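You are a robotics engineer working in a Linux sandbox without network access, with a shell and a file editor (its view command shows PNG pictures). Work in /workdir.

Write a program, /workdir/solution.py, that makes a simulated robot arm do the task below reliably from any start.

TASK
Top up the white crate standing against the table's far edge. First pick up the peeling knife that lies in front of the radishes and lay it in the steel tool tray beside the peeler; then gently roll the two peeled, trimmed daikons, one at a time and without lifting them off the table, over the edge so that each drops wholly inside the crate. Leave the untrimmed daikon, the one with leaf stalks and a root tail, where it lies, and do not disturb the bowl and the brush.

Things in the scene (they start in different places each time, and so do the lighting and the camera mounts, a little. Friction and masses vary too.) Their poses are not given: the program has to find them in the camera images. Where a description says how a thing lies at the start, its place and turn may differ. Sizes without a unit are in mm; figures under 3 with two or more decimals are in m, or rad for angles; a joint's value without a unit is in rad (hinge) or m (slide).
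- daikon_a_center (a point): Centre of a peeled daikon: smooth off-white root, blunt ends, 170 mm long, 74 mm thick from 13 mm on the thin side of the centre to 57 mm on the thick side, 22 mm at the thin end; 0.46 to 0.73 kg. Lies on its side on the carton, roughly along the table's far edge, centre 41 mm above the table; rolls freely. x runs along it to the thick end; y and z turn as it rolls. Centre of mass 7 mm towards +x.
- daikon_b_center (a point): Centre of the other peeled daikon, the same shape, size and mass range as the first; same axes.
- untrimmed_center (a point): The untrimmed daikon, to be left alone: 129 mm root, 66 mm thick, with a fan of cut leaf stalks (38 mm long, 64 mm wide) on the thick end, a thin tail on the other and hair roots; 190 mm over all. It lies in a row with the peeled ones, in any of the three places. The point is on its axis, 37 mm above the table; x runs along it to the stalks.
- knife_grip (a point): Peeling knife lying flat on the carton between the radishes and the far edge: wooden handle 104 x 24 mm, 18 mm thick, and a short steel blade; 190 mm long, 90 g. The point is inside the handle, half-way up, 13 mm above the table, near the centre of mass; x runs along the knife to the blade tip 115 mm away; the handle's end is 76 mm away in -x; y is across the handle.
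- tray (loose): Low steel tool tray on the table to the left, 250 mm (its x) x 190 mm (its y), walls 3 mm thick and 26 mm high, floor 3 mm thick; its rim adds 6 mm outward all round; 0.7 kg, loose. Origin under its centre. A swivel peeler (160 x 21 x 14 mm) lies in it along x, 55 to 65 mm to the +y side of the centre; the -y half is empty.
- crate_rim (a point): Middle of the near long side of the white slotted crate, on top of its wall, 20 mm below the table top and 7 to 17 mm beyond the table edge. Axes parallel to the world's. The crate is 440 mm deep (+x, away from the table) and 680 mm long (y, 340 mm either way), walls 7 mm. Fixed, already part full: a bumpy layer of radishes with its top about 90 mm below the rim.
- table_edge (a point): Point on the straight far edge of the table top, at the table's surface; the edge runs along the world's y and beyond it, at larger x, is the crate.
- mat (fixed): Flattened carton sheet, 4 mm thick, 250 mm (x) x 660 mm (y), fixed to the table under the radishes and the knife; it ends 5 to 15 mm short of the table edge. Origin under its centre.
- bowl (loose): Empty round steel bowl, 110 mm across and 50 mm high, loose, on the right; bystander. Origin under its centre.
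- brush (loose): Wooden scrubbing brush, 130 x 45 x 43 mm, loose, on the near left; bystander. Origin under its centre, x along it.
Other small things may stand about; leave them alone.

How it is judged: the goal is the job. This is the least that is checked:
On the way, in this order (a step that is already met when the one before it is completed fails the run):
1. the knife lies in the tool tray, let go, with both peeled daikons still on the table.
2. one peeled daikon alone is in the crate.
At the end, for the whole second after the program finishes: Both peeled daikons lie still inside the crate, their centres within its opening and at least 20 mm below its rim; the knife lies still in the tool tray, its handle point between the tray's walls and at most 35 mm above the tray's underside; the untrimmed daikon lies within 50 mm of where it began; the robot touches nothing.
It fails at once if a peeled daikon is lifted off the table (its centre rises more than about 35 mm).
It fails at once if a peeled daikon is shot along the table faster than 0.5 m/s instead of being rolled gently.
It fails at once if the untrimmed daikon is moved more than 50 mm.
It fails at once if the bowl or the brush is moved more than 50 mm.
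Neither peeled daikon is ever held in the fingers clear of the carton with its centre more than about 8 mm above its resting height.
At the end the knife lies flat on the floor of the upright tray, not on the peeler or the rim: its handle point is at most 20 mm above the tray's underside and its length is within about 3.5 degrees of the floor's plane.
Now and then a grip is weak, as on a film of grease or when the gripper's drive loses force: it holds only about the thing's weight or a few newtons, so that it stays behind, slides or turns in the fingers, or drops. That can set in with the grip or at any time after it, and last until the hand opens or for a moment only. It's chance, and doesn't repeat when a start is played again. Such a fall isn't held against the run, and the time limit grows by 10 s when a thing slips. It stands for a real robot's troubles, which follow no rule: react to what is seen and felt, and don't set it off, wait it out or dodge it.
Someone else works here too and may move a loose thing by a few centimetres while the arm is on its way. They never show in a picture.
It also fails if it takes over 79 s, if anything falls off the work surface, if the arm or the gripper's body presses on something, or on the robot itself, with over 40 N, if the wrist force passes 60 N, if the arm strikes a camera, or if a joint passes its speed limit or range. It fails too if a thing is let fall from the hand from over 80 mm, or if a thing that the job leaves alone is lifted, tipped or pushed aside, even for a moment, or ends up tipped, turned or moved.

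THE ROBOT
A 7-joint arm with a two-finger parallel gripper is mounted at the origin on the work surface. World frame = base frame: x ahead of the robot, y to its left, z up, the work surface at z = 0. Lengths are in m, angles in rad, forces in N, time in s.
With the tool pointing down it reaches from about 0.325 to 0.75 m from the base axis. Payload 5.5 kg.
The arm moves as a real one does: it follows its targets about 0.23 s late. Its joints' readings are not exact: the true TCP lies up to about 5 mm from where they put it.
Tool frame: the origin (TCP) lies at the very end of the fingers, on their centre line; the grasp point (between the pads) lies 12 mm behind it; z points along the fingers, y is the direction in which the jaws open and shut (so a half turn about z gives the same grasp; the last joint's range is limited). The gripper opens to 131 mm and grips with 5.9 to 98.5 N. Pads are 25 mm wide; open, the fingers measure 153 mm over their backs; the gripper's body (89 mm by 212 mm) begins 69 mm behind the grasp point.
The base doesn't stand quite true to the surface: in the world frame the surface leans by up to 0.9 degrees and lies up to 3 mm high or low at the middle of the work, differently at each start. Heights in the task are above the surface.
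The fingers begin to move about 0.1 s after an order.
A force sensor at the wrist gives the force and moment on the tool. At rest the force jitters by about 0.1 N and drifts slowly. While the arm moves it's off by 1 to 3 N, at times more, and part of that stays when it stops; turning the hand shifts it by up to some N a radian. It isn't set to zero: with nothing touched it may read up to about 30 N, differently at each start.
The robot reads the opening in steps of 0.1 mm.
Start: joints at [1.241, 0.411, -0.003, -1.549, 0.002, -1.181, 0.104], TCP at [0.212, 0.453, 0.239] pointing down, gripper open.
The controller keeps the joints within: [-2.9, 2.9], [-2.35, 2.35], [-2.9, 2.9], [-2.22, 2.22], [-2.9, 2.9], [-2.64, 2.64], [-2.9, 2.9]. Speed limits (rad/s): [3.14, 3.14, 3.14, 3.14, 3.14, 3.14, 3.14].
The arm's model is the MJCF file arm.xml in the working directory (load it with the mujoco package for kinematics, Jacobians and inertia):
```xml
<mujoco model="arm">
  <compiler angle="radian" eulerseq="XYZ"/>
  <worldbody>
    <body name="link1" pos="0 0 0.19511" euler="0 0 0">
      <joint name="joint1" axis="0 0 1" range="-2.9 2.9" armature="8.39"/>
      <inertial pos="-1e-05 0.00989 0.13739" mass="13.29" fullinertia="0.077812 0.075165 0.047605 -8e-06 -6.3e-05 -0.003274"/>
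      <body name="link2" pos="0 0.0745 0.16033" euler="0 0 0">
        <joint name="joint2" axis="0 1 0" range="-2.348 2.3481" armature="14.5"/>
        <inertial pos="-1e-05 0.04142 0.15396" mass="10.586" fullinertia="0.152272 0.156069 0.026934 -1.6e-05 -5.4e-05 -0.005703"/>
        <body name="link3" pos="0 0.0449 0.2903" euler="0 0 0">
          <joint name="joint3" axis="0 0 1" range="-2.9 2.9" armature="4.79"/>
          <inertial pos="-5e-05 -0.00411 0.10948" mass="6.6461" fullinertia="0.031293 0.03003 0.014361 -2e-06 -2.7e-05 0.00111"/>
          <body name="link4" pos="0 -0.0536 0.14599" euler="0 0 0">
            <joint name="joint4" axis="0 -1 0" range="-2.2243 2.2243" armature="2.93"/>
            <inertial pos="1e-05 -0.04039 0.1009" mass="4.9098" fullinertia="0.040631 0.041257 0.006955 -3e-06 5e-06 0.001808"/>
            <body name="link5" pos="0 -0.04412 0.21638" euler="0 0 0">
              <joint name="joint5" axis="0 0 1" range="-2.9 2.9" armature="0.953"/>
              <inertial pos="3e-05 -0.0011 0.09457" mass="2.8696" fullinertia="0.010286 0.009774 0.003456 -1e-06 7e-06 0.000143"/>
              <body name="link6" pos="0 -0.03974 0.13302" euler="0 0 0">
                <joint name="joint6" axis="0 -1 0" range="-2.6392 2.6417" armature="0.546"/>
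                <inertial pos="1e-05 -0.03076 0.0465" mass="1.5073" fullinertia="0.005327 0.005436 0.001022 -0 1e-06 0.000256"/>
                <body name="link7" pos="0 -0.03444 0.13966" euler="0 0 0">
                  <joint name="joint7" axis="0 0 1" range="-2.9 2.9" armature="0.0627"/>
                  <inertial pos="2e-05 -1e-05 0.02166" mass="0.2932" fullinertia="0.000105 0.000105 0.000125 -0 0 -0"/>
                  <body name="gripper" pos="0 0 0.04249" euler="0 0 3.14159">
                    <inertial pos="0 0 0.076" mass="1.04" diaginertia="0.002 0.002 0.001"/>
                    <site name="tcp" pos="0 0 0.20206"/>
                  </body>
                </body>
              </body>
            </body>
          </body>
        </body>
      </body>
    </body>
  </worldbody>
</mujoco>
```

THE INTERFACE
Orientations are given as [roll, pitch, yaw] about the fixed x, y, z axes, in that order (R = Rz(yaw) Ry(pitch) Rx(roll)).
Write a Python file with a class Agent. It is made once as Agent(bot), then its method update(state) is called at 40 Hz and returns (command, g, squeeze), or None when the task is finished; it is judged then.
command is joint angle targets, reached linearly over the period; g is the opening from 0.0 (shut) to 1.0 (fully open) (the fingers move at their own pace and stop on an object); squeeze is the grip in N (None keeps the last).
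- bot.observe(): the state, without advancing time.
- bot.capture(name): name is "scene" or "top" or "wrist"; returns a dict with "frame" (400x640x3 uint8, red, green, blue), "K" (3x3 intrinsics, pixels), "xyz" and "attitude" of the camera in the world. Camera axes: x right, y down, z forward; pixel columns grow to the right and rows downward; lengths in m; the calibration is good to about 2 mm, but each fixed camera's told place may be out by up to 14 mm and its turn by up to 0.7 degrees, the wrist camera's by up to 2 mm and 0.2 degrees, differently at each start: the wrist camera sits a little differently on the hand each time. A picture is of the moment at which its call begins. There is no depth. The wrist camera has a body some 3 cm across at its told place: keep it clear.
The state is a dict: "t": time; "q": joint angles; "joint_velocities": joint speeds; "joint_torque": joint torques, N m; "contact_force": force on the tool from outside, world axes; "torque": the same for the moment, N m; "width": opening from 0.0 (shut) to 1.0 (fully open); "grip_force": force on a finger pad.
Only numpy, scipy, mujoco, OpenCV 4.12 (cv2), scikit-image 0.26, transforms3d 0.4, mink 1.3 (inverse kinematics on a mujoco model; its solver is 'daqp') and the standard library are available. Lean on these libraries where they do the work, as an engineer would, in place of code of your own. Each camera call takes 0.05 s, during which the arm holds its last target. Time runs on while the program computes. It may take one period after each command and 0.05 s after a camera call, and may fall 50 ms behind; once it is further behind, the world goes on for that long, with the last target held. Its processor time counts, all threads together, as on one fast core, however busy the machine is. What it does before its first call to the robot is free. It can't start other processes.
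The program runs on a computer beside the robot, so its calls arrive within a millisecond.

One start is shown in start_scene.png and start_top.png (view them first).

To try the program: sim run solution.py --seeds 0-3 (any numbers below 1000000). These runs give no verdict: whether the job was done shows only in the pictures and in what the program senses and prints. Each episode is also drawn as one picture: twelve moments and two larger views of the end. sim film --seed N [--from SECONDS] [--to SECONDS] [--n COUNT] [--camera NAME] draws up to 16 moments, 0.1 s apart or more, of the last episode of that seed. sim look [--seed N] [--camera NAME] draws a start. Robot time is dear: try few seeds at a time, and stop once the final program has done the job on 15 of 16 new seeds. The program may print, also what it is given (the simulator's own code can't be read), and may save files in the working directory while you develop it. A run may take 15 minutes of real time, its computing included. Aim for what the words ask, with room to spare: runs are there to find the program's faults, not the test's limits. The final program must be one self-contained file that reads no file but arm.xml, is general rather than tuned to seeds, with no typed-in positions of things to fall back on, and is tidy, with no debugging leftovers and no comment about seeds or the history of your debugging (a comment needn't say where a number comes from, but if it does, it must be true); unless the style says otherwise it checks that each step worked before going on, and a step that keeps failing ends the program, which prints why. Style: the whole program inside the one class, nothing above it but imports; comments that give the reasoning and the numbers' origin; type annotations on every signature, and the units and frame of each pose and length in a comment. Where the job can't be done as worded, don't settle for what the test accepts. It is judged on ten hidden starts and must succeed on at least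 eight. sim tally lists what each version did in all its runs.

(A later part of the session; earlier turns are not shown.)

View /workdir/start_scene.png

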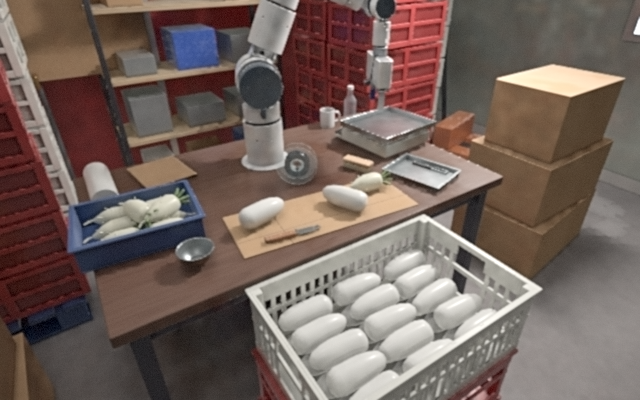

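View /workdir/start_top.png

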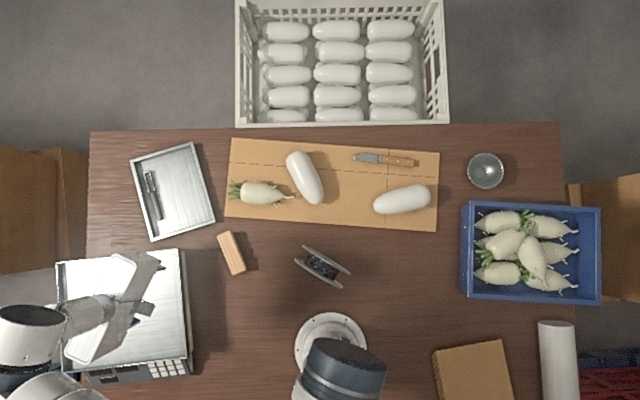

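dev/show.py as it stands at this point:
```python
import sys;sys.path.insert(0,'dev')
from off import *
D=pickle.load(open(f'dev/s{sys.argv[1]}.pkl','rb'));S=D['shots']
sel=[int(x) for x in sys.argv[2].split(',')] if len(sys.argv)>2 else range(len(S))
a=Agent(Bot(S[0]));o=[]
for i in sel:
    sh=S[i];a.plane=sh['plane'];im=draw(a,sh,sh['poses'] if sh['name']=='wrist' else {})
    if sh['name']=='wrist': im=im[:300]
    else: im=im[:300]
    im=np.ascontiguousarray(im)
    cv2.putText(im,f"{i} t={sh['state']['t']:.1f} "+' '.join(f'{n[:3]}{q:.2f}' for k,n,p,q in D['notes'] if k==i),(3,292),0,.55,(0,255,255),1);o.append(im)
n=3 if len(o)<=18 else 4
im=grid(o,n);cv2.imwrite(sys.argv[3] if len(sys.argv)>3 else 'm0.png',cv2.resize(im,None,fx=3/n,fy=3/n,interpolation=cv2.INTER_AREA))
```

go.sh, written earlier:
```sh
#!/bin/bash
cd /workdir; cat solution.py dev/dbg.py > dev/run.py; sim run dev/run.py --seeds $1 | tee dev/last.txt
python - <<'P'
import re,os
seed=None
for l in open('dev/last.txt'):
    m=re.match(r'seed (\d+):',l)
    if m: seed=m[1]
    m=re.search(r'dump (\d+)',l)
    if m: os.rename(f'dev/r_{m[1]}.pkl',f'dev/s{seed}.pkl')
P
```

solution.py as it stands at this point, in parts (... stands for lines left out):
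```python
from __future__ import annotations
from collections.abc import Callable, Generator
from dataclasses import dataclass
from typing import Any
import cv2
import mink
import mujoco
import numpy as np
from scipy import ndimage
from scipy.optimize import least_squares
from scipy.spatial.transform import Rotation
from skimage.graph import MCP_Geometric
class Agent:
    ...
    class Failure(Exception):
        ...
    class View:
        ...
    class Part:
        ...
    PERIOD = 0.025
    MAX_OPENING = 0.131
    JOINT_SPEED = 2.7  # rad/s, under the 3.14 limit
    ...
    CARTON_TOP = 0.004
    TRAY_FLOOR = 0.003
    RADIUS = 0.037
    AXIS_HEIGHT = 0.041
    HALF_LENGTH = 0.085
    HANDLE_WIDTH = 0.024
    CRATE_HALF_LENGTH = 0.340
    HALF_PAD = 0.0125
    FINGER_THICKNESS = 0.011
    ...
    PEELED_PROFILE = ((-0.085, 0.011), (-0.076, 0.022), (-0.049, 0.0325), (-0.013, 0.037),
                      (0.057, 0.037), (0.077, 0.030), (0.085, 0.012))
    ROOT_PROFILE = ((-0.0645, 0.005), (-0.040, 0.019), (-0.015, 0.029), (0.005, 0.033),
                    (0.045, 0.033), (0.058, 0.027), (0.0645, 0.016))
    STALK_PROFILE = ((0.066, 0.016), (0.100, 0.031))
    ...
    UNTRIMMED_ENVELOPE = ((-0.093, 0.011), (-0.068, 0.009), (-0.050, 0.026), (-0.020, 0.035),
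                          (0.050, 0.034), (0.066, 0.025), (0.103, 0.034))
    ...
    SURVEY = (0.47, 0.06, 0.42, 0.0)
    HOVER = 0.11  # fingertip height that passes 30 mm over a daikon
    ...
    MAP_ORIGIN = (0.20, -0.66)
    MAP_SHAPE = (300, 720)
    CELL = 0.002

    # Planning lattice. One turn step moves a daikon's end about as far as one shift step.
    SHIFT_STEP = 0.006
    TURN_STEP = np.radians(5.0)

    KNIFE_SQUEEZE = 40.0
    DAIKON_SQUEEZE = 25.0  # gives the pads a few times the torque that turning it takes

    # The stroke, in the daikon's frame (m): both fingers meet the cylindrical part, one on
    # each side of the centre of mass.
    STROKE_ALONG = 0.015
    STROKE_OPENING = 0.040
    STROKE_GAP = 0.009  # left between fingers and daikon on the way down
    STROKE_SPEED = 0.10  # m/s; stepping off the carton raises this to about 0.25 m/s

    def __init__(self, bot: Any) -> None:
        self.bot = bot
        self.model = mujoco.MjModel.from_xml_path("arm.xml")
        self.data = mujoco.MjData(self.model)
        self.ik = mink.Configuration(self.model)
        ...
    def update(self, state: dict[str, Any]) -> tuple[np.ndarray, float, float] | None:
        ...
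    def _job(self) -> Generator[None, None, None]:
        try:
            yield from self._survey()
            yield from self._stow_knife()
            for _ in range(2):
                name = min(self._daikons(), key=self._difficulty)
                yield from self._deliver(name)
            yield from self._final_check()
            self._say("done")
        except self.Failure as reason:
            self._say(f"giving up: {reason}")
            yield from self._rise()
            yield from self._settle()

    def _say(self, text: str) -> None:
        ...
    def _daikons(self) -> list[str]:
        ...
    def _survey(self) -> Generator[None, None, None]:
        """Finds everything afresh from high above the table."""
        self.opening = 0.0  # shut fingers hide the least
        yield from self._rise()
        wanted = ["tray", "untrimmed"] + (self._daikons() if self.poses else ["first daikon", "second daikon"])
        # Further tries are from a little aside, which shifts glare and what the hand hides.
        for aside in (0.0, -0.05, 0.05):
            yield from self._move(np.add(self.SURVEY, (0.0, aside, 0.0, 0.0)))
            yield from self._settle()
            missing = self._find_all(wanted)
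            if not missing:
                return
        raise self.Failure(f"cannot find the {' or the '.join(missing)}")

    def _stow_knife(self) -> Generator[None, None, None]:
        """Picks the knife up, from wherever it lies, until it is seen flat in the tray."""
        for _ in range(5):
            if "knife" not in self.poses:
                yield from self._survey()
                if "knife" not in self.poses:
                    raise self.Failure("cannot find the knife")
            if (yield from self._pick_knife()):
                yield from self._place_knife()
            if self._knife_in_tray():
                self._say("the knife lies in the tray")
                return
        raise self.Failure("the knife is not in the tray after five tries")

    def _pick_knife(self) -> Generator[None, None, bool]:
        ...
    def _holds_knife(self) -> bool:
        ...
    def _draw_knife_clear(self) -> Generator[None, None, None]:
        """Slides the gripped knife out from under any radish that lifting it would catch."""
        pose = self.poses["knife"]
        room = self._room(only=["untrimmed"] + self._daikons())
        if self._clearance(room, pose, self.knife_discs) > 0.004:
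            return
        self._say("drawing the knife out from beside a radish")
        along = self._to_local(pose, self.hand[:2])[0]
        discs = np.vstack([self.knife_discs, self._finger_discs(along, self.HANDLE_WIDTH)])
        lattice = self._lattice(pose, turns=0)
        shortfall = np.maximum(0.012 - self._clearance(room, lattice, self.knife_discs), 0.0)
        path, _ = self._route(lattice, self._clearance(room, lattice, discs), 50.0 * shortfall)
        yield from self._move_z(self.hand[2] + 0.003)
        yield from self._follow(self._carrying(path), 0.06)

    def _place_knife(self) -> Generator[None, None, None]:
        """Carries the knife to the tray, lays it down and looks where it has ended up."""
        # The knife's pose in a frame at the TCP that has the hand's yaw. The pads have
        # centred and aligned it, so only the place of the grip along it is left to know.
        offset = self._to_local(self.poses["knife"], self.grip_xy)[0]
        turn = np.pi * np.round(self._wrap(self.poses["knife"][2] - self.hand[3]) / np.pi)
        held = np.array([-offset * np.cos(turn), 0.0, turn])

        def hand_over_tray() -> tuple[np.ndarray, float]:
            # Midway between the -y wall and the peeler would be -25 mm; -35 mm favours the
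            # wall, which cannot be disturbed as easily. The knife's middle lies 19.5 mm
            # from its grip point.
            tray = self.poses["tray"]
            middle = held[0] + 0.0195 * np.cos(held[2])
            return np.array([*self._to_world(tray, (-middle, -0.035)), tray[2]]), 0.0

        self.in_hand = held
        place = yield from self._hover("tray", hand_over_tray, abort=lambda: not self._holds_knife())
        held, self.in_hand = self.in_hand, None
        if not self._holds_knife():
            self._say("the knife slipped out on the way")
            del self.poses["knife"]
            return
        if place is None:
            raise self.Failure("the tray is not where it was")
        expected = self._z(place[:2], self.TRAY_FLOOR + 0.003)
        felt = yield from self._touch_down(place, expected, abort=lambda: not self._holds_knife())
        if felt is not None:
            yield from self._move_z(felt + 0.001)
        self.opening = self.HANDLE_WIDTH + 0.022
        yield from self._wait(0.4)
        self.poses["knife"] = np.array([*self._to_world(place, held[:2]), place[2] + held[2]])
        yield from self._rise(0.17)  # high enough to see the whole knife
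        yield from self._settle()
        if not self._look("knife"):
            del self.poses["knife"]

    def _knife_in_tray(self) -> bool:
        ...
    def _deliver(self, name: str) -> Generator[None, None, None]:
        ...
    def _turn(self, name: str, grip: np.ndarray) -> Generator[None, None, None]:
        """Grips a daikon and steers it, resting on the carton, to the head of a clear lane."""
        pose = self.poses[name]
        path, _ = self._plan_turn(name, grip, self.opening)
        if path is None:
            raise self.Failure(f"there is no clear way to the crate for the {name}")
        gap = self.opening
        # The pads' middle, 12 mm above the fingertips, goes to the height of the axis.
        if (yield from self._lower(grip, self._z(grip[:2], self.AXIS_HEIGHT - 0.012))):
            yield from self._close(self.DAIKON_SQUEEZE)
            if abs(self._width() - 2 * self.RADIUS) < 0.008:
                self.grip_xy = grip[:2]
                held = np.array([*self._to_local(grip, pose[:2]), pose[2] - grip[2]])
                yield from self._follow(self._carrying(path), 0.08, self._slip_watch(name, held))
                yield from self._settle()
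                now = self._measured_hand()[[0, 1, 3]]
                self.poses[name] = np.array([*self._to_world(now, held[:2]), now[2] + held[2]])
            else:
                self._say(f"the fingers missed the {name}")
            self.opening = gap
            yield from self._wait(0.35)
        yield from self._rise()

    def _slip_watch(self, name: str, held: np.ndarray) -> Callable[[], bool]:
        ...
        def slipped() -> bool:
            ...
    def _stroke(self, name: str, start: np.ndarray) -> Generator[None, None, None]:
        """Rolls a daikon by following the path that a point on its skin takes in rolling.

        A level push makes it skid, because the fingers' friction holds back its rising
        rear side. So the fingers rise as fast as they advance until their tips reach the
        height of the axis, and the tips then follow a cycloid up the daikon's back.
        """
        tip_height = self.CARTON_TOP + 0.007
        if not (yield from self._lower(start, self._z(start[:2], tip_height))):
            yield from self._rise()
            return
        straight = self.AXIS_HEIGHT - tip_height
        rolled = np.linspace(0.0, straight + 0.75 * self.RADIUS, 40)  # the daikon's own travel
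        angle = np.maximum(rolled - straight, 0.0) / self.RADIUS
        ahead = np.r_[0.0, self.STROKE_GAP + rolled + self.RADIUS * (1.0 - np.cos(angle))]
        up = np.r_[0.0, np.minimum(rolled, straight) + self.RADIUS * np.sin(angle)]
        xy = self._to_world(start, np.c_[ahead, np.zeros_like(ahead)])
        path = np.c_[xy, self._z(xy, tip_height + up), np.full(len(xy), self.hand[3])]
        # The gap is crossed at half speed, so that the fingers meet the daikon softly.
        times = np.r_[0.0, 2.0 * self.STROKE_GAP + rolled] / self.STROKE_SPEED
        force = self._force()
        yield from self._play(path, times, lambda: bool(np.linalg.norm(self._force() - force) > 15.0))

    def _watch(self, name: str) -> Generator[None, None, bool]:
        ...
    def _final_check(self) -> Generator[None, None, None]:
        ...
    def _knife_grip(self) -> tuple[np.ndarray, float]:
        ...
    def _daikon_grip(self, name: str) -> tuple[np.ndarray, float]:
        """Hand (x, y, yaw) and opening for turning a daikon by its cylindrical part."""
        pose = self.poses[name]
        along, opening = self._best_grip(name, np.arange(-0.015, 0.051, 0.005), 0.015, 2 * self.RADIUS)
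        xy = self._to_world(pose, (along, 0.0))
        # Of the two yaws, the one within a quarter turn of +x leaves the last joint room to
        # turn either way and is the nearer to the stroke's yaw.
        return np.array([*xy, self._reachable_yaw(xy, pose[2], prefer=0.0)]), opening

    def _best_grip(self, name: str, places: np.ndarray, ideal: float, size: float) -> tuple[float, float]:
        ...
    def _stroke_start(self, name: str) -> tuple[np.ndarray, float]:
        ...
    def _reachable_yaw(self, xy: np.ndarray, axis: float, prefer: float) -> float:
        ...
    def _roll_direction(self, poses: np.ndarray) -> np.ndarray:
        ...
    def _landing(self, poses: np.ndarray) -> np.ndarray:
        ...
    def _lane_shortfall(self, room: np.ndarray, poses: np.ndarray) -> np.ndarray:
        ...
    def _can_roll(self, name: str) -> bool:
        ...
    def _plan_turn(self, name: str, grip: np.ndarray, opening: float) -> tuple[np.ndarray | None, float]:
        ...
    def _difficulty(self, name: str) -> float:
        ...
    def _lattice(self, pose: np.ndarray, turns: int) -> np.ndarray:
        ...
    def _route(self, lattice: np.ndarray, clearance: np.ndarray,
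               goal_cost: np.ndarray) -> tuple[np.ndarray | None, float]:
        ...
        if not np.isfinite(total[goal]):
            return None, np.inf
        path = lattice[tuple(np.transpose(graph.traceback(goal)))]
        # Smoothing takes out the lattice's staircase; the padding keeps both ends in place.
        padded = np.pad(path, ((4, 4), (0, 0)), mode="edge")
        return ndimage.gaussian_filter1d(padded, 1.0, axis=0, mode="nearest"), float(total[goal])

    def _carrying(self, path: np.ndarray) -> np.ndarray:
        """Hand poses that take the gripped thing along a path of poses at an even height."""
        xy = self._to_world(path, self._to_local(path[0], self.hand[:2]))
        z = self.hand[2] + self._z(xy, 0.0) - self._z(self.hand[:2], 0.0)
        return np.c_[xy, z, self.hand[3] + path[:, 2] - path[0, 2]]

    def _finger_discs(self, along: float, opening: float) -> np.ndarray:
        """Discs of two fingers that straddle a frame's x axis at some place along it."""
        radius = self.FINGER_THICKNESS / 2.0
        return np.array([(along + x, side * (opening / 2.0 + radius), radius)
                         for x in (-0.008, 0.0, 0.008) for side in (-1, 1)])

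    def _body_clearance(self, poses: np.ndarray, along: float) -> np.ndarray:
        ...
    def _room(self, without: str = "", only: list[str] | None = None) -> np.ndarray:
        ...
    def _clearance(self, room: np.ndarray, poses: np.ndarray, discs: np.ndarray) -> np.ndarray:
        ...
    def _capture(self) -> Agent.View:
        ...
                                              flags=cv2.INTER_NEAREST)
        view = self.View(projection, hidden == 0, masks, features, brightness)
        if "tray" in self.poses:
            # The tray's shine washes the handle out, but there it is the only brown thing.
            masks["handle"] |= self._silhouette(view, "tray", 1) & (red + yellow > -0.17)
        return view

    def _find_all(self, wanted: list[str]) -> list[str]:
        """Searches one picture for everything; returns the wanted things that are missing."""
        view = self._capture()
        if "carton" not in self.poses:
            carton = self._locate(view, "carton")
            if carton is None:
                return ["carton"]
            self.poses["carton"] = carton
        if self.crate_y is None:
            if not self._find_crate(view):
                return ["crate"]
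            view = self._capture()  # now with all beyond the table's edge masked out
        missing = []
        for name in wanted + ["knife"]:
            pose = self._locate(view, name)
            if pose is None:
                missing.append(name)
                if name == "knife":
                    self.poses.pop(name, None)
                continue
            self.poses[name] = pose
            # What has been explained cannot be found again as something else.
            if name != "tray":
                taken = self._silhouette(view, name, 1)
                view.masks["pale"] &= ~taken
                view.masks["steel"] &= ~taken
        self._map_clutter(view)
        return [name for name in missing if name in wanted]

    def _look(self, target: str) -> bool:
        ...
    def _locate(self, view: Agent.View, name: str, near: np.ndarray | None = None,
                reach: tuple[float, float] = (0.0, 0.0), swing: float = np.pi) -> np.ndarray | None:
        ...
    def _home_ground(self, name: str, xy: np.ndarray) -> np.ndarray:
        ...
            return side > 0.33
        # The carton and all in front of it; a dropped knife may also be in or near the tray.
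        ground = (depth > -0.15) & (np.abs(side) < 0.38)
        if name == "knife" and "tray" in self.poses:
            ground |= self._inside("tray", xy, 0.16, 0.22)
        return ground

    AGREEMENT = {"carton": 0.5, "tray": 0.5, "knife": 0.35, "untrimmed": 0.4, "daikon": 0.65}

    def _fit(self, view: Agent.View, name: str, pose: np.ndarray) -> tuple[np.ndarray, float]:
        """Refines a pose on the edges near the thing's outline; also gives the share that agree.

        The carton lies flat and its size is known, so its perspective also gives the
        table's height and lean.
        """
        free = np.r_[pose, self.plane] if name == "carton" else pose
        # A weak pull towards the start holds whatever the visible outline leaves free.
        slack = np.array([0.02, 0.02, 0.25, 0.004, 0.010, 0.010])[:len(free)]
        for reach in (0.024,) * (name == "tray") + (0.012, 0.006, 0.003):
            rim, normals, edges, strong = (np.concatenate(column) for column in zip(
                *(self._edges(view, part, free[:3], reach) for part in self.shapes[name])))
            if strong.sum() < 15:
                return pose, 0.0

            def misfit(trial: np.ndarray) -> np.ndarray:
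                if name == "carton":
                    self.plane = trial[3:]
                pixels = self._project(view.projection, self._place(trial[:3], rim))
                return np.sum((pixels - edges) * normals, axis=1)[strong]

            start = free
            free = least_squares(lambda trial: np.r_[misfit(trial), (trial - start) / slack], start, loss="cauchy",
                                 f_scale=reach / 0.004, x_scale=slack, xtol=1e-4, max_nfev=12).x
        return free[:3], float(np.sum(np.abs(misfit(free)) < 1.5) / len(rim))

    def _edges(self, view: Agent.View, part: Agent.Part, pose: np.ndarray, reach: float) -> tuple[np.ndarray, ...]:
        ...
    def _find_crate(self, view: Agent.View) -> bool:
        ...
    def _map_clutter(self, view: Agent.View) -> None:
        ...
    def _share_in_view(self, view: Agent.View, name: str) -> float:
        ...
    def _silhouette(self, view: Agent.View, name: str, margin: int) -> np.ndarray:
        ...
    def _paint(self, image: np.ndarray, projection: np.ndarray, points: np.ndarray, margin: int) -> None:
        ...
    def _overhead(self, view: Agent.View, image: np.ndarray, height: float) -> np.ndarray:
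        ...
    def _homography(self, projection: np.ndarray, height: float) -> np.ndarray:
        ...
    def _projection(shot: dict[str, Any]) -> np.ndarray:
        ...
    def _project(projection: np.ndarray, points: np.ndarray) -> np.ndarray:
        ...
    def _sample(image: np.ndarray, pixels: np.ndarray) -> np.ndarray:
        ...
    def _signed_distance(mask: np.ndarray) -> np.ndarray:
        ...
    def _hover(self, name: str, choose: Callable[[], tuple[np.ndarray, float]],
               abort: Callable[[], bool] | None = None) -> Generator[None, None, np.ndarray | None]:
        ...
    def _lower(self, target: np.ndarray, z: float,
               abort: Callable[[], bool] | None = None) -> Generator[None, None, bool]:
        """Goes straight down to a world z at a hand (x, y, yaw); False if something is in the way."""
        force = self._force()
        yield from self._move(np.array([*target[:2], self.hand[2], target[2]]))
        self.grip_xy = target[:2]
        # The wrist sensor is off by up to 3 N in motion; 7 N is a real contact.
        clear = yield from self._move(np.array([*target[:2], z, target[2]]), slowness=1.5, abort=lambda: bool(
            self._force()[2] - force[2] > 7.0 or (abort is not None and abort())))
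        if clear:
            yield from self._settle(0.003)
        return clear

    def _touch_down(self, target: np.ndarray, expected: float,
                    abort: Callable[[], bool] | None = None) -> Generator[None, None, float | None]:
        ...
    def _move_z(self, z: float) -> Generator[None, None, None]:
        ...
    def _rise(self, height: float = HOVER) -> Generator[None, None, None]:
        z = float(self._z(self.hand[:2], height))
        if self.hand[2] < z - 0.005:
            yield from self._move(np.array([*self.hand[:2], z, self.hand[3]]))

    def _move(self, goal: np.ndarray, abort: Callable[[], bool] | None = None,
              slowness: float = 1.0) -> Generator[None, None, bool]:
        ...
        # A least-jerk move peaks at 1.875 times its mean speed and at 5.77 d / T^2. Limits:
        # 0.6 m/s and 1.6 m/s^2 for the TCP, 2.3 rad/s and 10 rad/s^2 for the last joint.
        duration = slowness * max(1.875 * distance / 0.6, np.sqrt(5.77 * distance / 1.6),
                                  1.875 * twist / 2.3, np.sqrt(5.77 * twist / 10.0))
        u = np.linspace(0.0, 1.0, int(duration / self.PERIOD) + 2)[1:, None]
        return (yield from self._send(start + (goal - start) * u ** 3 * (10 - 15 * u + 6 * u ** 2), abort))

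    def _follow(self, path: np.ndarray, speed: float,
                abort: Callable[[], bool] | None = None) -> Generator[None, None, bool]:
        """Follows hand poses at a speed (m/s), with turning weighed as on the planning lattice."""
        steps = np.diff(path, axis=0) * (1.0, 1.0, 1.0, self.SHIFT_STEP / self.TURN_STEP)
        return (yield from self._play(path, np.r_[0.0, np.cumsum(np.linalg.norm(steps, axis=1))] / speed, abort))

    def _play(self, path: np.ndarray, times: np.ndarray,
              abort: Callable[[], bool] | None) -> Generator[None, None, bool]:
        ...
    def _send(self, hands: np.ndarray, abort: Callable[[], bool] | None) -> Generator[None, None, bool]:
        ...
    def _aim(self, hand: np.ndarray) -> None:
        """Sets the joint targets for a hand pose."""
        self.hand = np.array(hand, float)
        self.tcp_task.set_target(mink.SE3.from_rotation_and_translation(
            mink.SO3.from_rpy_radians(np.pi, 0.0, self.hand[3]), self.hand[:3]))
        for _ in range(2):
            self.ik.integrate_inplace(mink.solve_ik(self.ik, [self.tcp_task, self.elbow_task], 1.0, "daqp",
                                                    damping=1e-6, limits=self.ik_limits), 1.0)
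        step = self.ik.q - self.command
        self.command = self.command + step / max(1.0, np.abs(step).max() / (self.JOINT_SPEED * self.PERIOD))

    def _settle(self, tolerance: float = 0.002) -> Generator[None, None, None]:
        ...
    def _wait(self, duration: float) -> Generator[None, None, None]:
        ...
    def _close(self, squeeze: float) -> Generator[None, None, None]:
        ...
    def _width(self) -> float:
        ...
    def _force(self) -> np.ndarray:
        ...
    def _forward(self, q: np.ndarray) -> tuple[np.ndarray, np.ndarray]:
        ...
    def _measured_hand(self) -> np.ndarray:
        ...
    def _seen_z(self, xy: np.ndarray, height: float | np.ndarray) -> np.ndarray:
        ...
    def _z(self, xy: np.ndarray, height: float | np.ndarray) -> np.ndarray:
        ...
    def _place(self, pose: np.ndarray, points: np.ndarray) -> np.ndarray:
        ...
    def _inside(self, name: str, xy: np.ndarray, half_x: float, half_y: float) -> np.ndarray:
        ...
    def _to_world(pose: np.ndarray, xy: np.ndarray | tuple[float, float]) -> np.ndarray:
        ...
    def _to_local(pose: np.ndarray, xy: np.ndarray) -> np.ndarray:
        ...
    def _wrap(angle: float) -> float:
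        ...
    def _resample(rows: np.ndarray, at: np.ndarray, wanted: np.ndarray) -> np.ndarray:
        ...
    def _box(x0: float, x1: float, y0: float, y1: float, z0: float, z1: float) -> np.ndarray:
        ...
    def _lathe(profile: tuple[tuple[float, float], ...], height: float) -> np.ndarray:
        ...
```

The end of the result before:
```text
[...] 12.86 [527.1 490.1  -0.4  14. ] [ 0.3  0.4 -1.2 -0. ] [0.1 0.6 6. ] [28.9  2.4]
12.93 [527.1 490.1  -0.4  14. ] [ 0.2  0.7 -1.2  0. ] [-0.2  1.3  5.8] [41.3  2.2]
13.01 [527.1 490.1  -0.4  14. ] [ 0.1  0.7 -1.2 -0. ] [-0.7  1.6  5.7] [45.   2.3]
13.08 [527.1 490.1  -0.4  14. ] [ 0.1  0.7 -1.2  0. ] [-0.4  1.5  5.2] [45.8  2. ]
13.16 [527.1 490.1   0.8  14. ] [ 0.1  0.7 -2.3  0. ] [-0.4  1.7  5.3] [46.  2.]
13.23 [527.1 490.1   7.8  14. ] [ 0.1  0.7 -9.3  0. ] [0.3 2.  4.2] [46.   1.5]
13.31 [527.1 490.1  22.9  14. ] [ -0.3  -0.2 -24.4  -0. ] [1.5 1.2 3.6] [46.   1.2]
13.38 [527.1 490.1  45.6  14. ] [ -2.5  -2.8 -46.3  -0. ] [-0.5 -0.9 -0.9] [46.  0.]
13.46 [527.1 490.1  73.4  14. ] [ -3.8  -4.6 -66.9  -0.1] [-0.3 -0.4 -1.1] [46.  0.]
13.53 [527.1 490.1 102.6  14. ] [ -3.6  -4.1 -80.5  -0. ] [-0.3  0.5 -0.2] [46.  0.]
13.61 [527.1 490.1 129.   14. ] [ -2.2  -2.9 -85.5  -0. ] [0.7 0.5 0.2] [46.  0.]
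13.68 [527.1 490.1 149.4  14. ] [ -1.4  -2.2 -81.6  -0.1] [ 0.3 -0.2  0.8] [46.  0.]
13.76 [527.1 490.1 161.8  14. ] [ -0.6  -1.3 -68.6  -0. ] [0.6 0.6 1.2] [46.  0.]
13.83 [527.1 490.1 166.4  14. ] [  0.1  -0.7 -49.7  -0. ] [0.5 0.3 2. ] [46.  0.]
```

```bash
cd /workdir; python - <<'E'
s=open('solution.py').read()
def rep(a,b):
    global s
    assert s.count(a)==1,(s.count(a),a)
    s=s.replace(a,b)
def between(a,b,new):
    global s
    i=s.index(a);j=s.index(b,i);s=s[:i]+new+s[j:]
rep("    DAIKON_SQUEEZE = 25.0  # gives the pads a few times the torque that turning it takes",
    "    # Light enough that the pads slip rather than press a daikon hard into the carton, yet\n    # several times the 2 N that sliding one takes.\n    DAIKON_SQUEEZE = 14.0")
rep("STROKE_SPEED = 0.10 ","STROKE_SPEED = 0.12 ")
rep('''            for _ in range(2):
                name = min(self._daikons(), key=self._difficulty)
                yield from self._deliver(name)
''','''            for _ in range(4):
                if self._daikons():
                    yield from self._deliver(min(self._daikons(), key=self._difficulty))
                    yield from self._survey()
''')
rep('''        wanted = ["tray", "untrimmed"] + (self._daikons() if self.poses else ["first daikon", "second daikon"])
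''','')
rep("self._find_all(wanted)","self._find_all()")
between("    def _find_all","    def _look",'''    def _find_all(self) -> list[str]:
        """Searches one picture for everything; returns what should be there and is not."""
        view = self._capture()
        if "carton" not in self.poses:
            carton = self._locate(view, "carton")
            if carton is None:
                return ["carton"]
            self.poses["carton"] = carton
        if self.crate_y is None:
            if not self._find_crate(view):
                return ["crate"]
            view = self._capture()  # now with all beyond the table's edge masked out
        for name in ("tray", "untrimmed", "first daikon", "second daikon", "knife"):
            pose = self._locate(view, name)
            if pose is None:
                self.poses.pop(name, None)
                continue
            self.poses[name] = pose
            # What has been explained cannot be found again as something else.
            if name != "tray":
                taken = self._silhouette(view, name, 1)
                view.masks["pale"] &= ~taken
                view.masks["steel"] &= ~taken
        self._map_clutter(view)
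        # A daikon that was thought delivered may turn out to be on the table still.
        del self.landings[2 - len(self._daikons()):]
        missing = [name for name in ("tray", "untrimmed") if name not in self.poses]
        return missing + ["peeled daikons"] * (len(self._daikons()) + len(self.landings) < 2)

''')
rep('''        yield from self._survey()
        yield from self._wait(2.0)
''','''        if self._daikons():
            raise self.Failure("a peeled daikon is still on the table")
        yield from self._wait(2.0)
''')
rep('''        yield from self._move_z(self.hand[2] + 0.003)
        yield from self._follow(self._carrying(path), 0.06)
''','''        yield from self._slide(path, self.free_force)
''')
rep("yield from self._follow(self._carrying(path), 0.08, self._slip_watch(name, held))","yield from self._slide(path, self.free_force, self._slip_watch(name, held))")
between("    def _carrying","    def _finger_discs","")
between("    def _follow","    def _send",'''    def _slide(self, path: np.ndarray, free_force: np.ndarray,
               abort: Callable[[], bool] | None = None) -> Generator[None, None, None]:
        """Takes a gripped thing along a path of poses at 0.07 m/s, leaving it resting on the table.

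        The arm is stiff and its joints stick, so at a fixed height it bears down with tens
        of newtons. Its height therefore gives way until it presses with about 3 N, which is
        the sensor's error in motion: the fingers then carry none of the thing's weight.
        """
        xy = self._to_world(path, self._to_local(path[0], self.hand[:2]))
        hands = np.c_[xy, self.hand[2] + self._z(xy, 0.0) - self._z(self.hand[:2], 0.0),
                      self.hand[3] + path[:, 2] - path[0, 2]]
        steps = np.diff(hands, axis=0) * (1.0, 1.0, 1.0, self.SHIFT_STEP / self.TURN_STEP)
        give = 0.001
        for hand in self._timed(hands, np.r_[0.0, np.cumsum(np.linalg.norm(steps, axis=1))] / 0.07):
            excess = self._force()[2] - free_force[2] - 3.0
            give = np.clip(give + 0.0003 * excess * self.PERIOD, -0.001, 0.003)  # 0.3 mm/s per N
            if not (yield from self._send([hand + (0.0, 0.0, give, 0.0)], abort)):
                return

    def _timed(self, hands: np.ndarray, times: np.ndarray) -> np.ndarray:
        """One hand pose per period, passing the given ones at their times and easing in and out."""
        clock = np.clip(np.arange(-0.1, times[-1] + 0.15, self.PERIOD), 0.0, times[-1])
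        return self._resample(hands, times, ndimage.uniform_filter1d(clock, 9, mode="nearest"))

''')
rep("yield from self._play(path, times, lambda","yield from self._send(self._timed(path, times), lambda")
rep('''            yield from self._settle(0.003)
        return clear''','''            yield from self._settle(0.003)
        self.free_force = self._force()
        return clear''')
rep('''            yield from self._move(np.array([*self.hand[:2], z, self.hand[3]]))
''','''            # A brisk start would throw the fingers some 5 mm sideways, among the things.
            yield from self._move(np.array([*self.hand[:2], z, self.hand[3]]), slowness=1.5)
''')
rep("self.TRAY_FLOOR + 0.003)","self.TRAY_FLOOR + 0.001)")
rep("np.arange(-0.015, 0.051, 0.005), 0.015,","np.arange(-0.015, 0.051, 0.005), 0.035,")
rep("np.abs(misfit(free)) < 1.5)","np.abs(misfit(free)) < tolerance)")
rep('''        return free[:3], float(''','''        # Agreement is to 2 mm, or to 1.5 pixels if that is more.
        centre = self._place(free[:3], np.zeros((1, 3)))
        tolerance = max(1.5, np.linalg.norm(np.diff(
            self._project(view.projection, centre + [(0.0, 0.0, 0.0), (0.002, 0.0, 0.0)]), axis=0)))
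        return free[:3], float(''')
rep('"knife": 0.35','"knife": 0.3')
open('solution.py','w').write(s)
d=open('dev/dbg.py').read()
d=d.replace("    def _say(","    def _find_all(s):\n        r=super()._find_all(); s.rec.capture('top'); return r\n    def _say(",1)
open('dev/dbg.py','w').write(d)
E
dev/go.sh 9,7,10; python dev/show.py 7; python dev/show.py 10 $(seq -s, 0 12) m1.png
```

View /workdir/m0.png

View /workdir/m1.png

```text
seed 9: ran (46.36 s, 1.31 s of it while the program computed)
  peaks (forces smoothed over 0.04 s; joint_speed as a share of its limit): {'wrist_N': 23.01, 'joint_speed': 0.66}
  printed:
       touch 0.7 mm, plane [-2.2 -6.7 -3.3] edge 0.695 crate -0.065
       touch -2.1 mm, plane [-2.2 -6.7 -3.3] edge 0.695 crate -0.065
     14.8 s  the knife lies in the tray
     26.3 s  the second daikon rolled over the edge after 0 turn(s), 2 stroke(s)
       turn 30.0-35.9 dx 72 dy -62 dyaw 60
     41.3 s  the first daikon rolled over the edge after 1 turn(s), 1 stroke(s)
     45.1 s  done
       dump 1799216695922011
seed 7: ran (45.48 s, 1.35 s of it while the program computed)
  peaks (forces smoothed over 0.04 s; joint_speed as a share of its limit): {'wrist_N': 12.28, 'joint_speed': 0.66}
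  printed:
       touch 1.1 mm, plane [ 0.2  5.7 10.9] edge 0.693 crate -0.035
       touch 0.4 mm, plane [ 0.2  5.7 10.9] edge 0.693 crate -0.035
     14.5 s  the knife lies in the tray
     26.1 s  the first daikon rolled over the edge after 0 turn(s), 2 stroke(s)
       turn 29.6-35.0 dx 82 dy 30 dyaw 75
     40.4 s  the first daikon rolled over the edge after 1 turn(s), 1 stroke(s)
     44.2 s  done
       dump 1799216699327525
seed 10: ran (45.19 s, 1.49 s of it while the program computed)
  peaks (forces smoothed over 0.04 s; joint_speed as a share of its limit): {'wrist_N': 26.02, 'joint_speed': 0.66}
  printed:
       touch 2.0 mm, plane [ -1.7 -10.2   8.1] edge 0.691 crate -0.069
      6.7 s  drawing the knife out from beside a radish
       touch -1.8 mm, plane [ -1.7 -10.2   8.1] edge 0.691 crate -0.069
     14.0 s  the knife lies in the tray
       turn 16.7-20.9 dx -2 dy -0 dyaw 25
     26.5 s  the second daikon rolled over the edge after 1 turn(s), 1 stroke(s)
       turn 30.1-34.7 dx 1 dy -2 dyaw 30
     40.0 s  the first daikon rolled over the edge after 1 turn(s), 1 stroke(s)
     43.9 s  done
       dump 1799216690501248
seed 7 drawn, picture: /workdir/pics/film_11_7.png
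seed 9 drawn, picture: /workdir/pics/film_11_9.png
seed 10 drawn, picture: /workdir/pics/film_11_10.png
3 run
```

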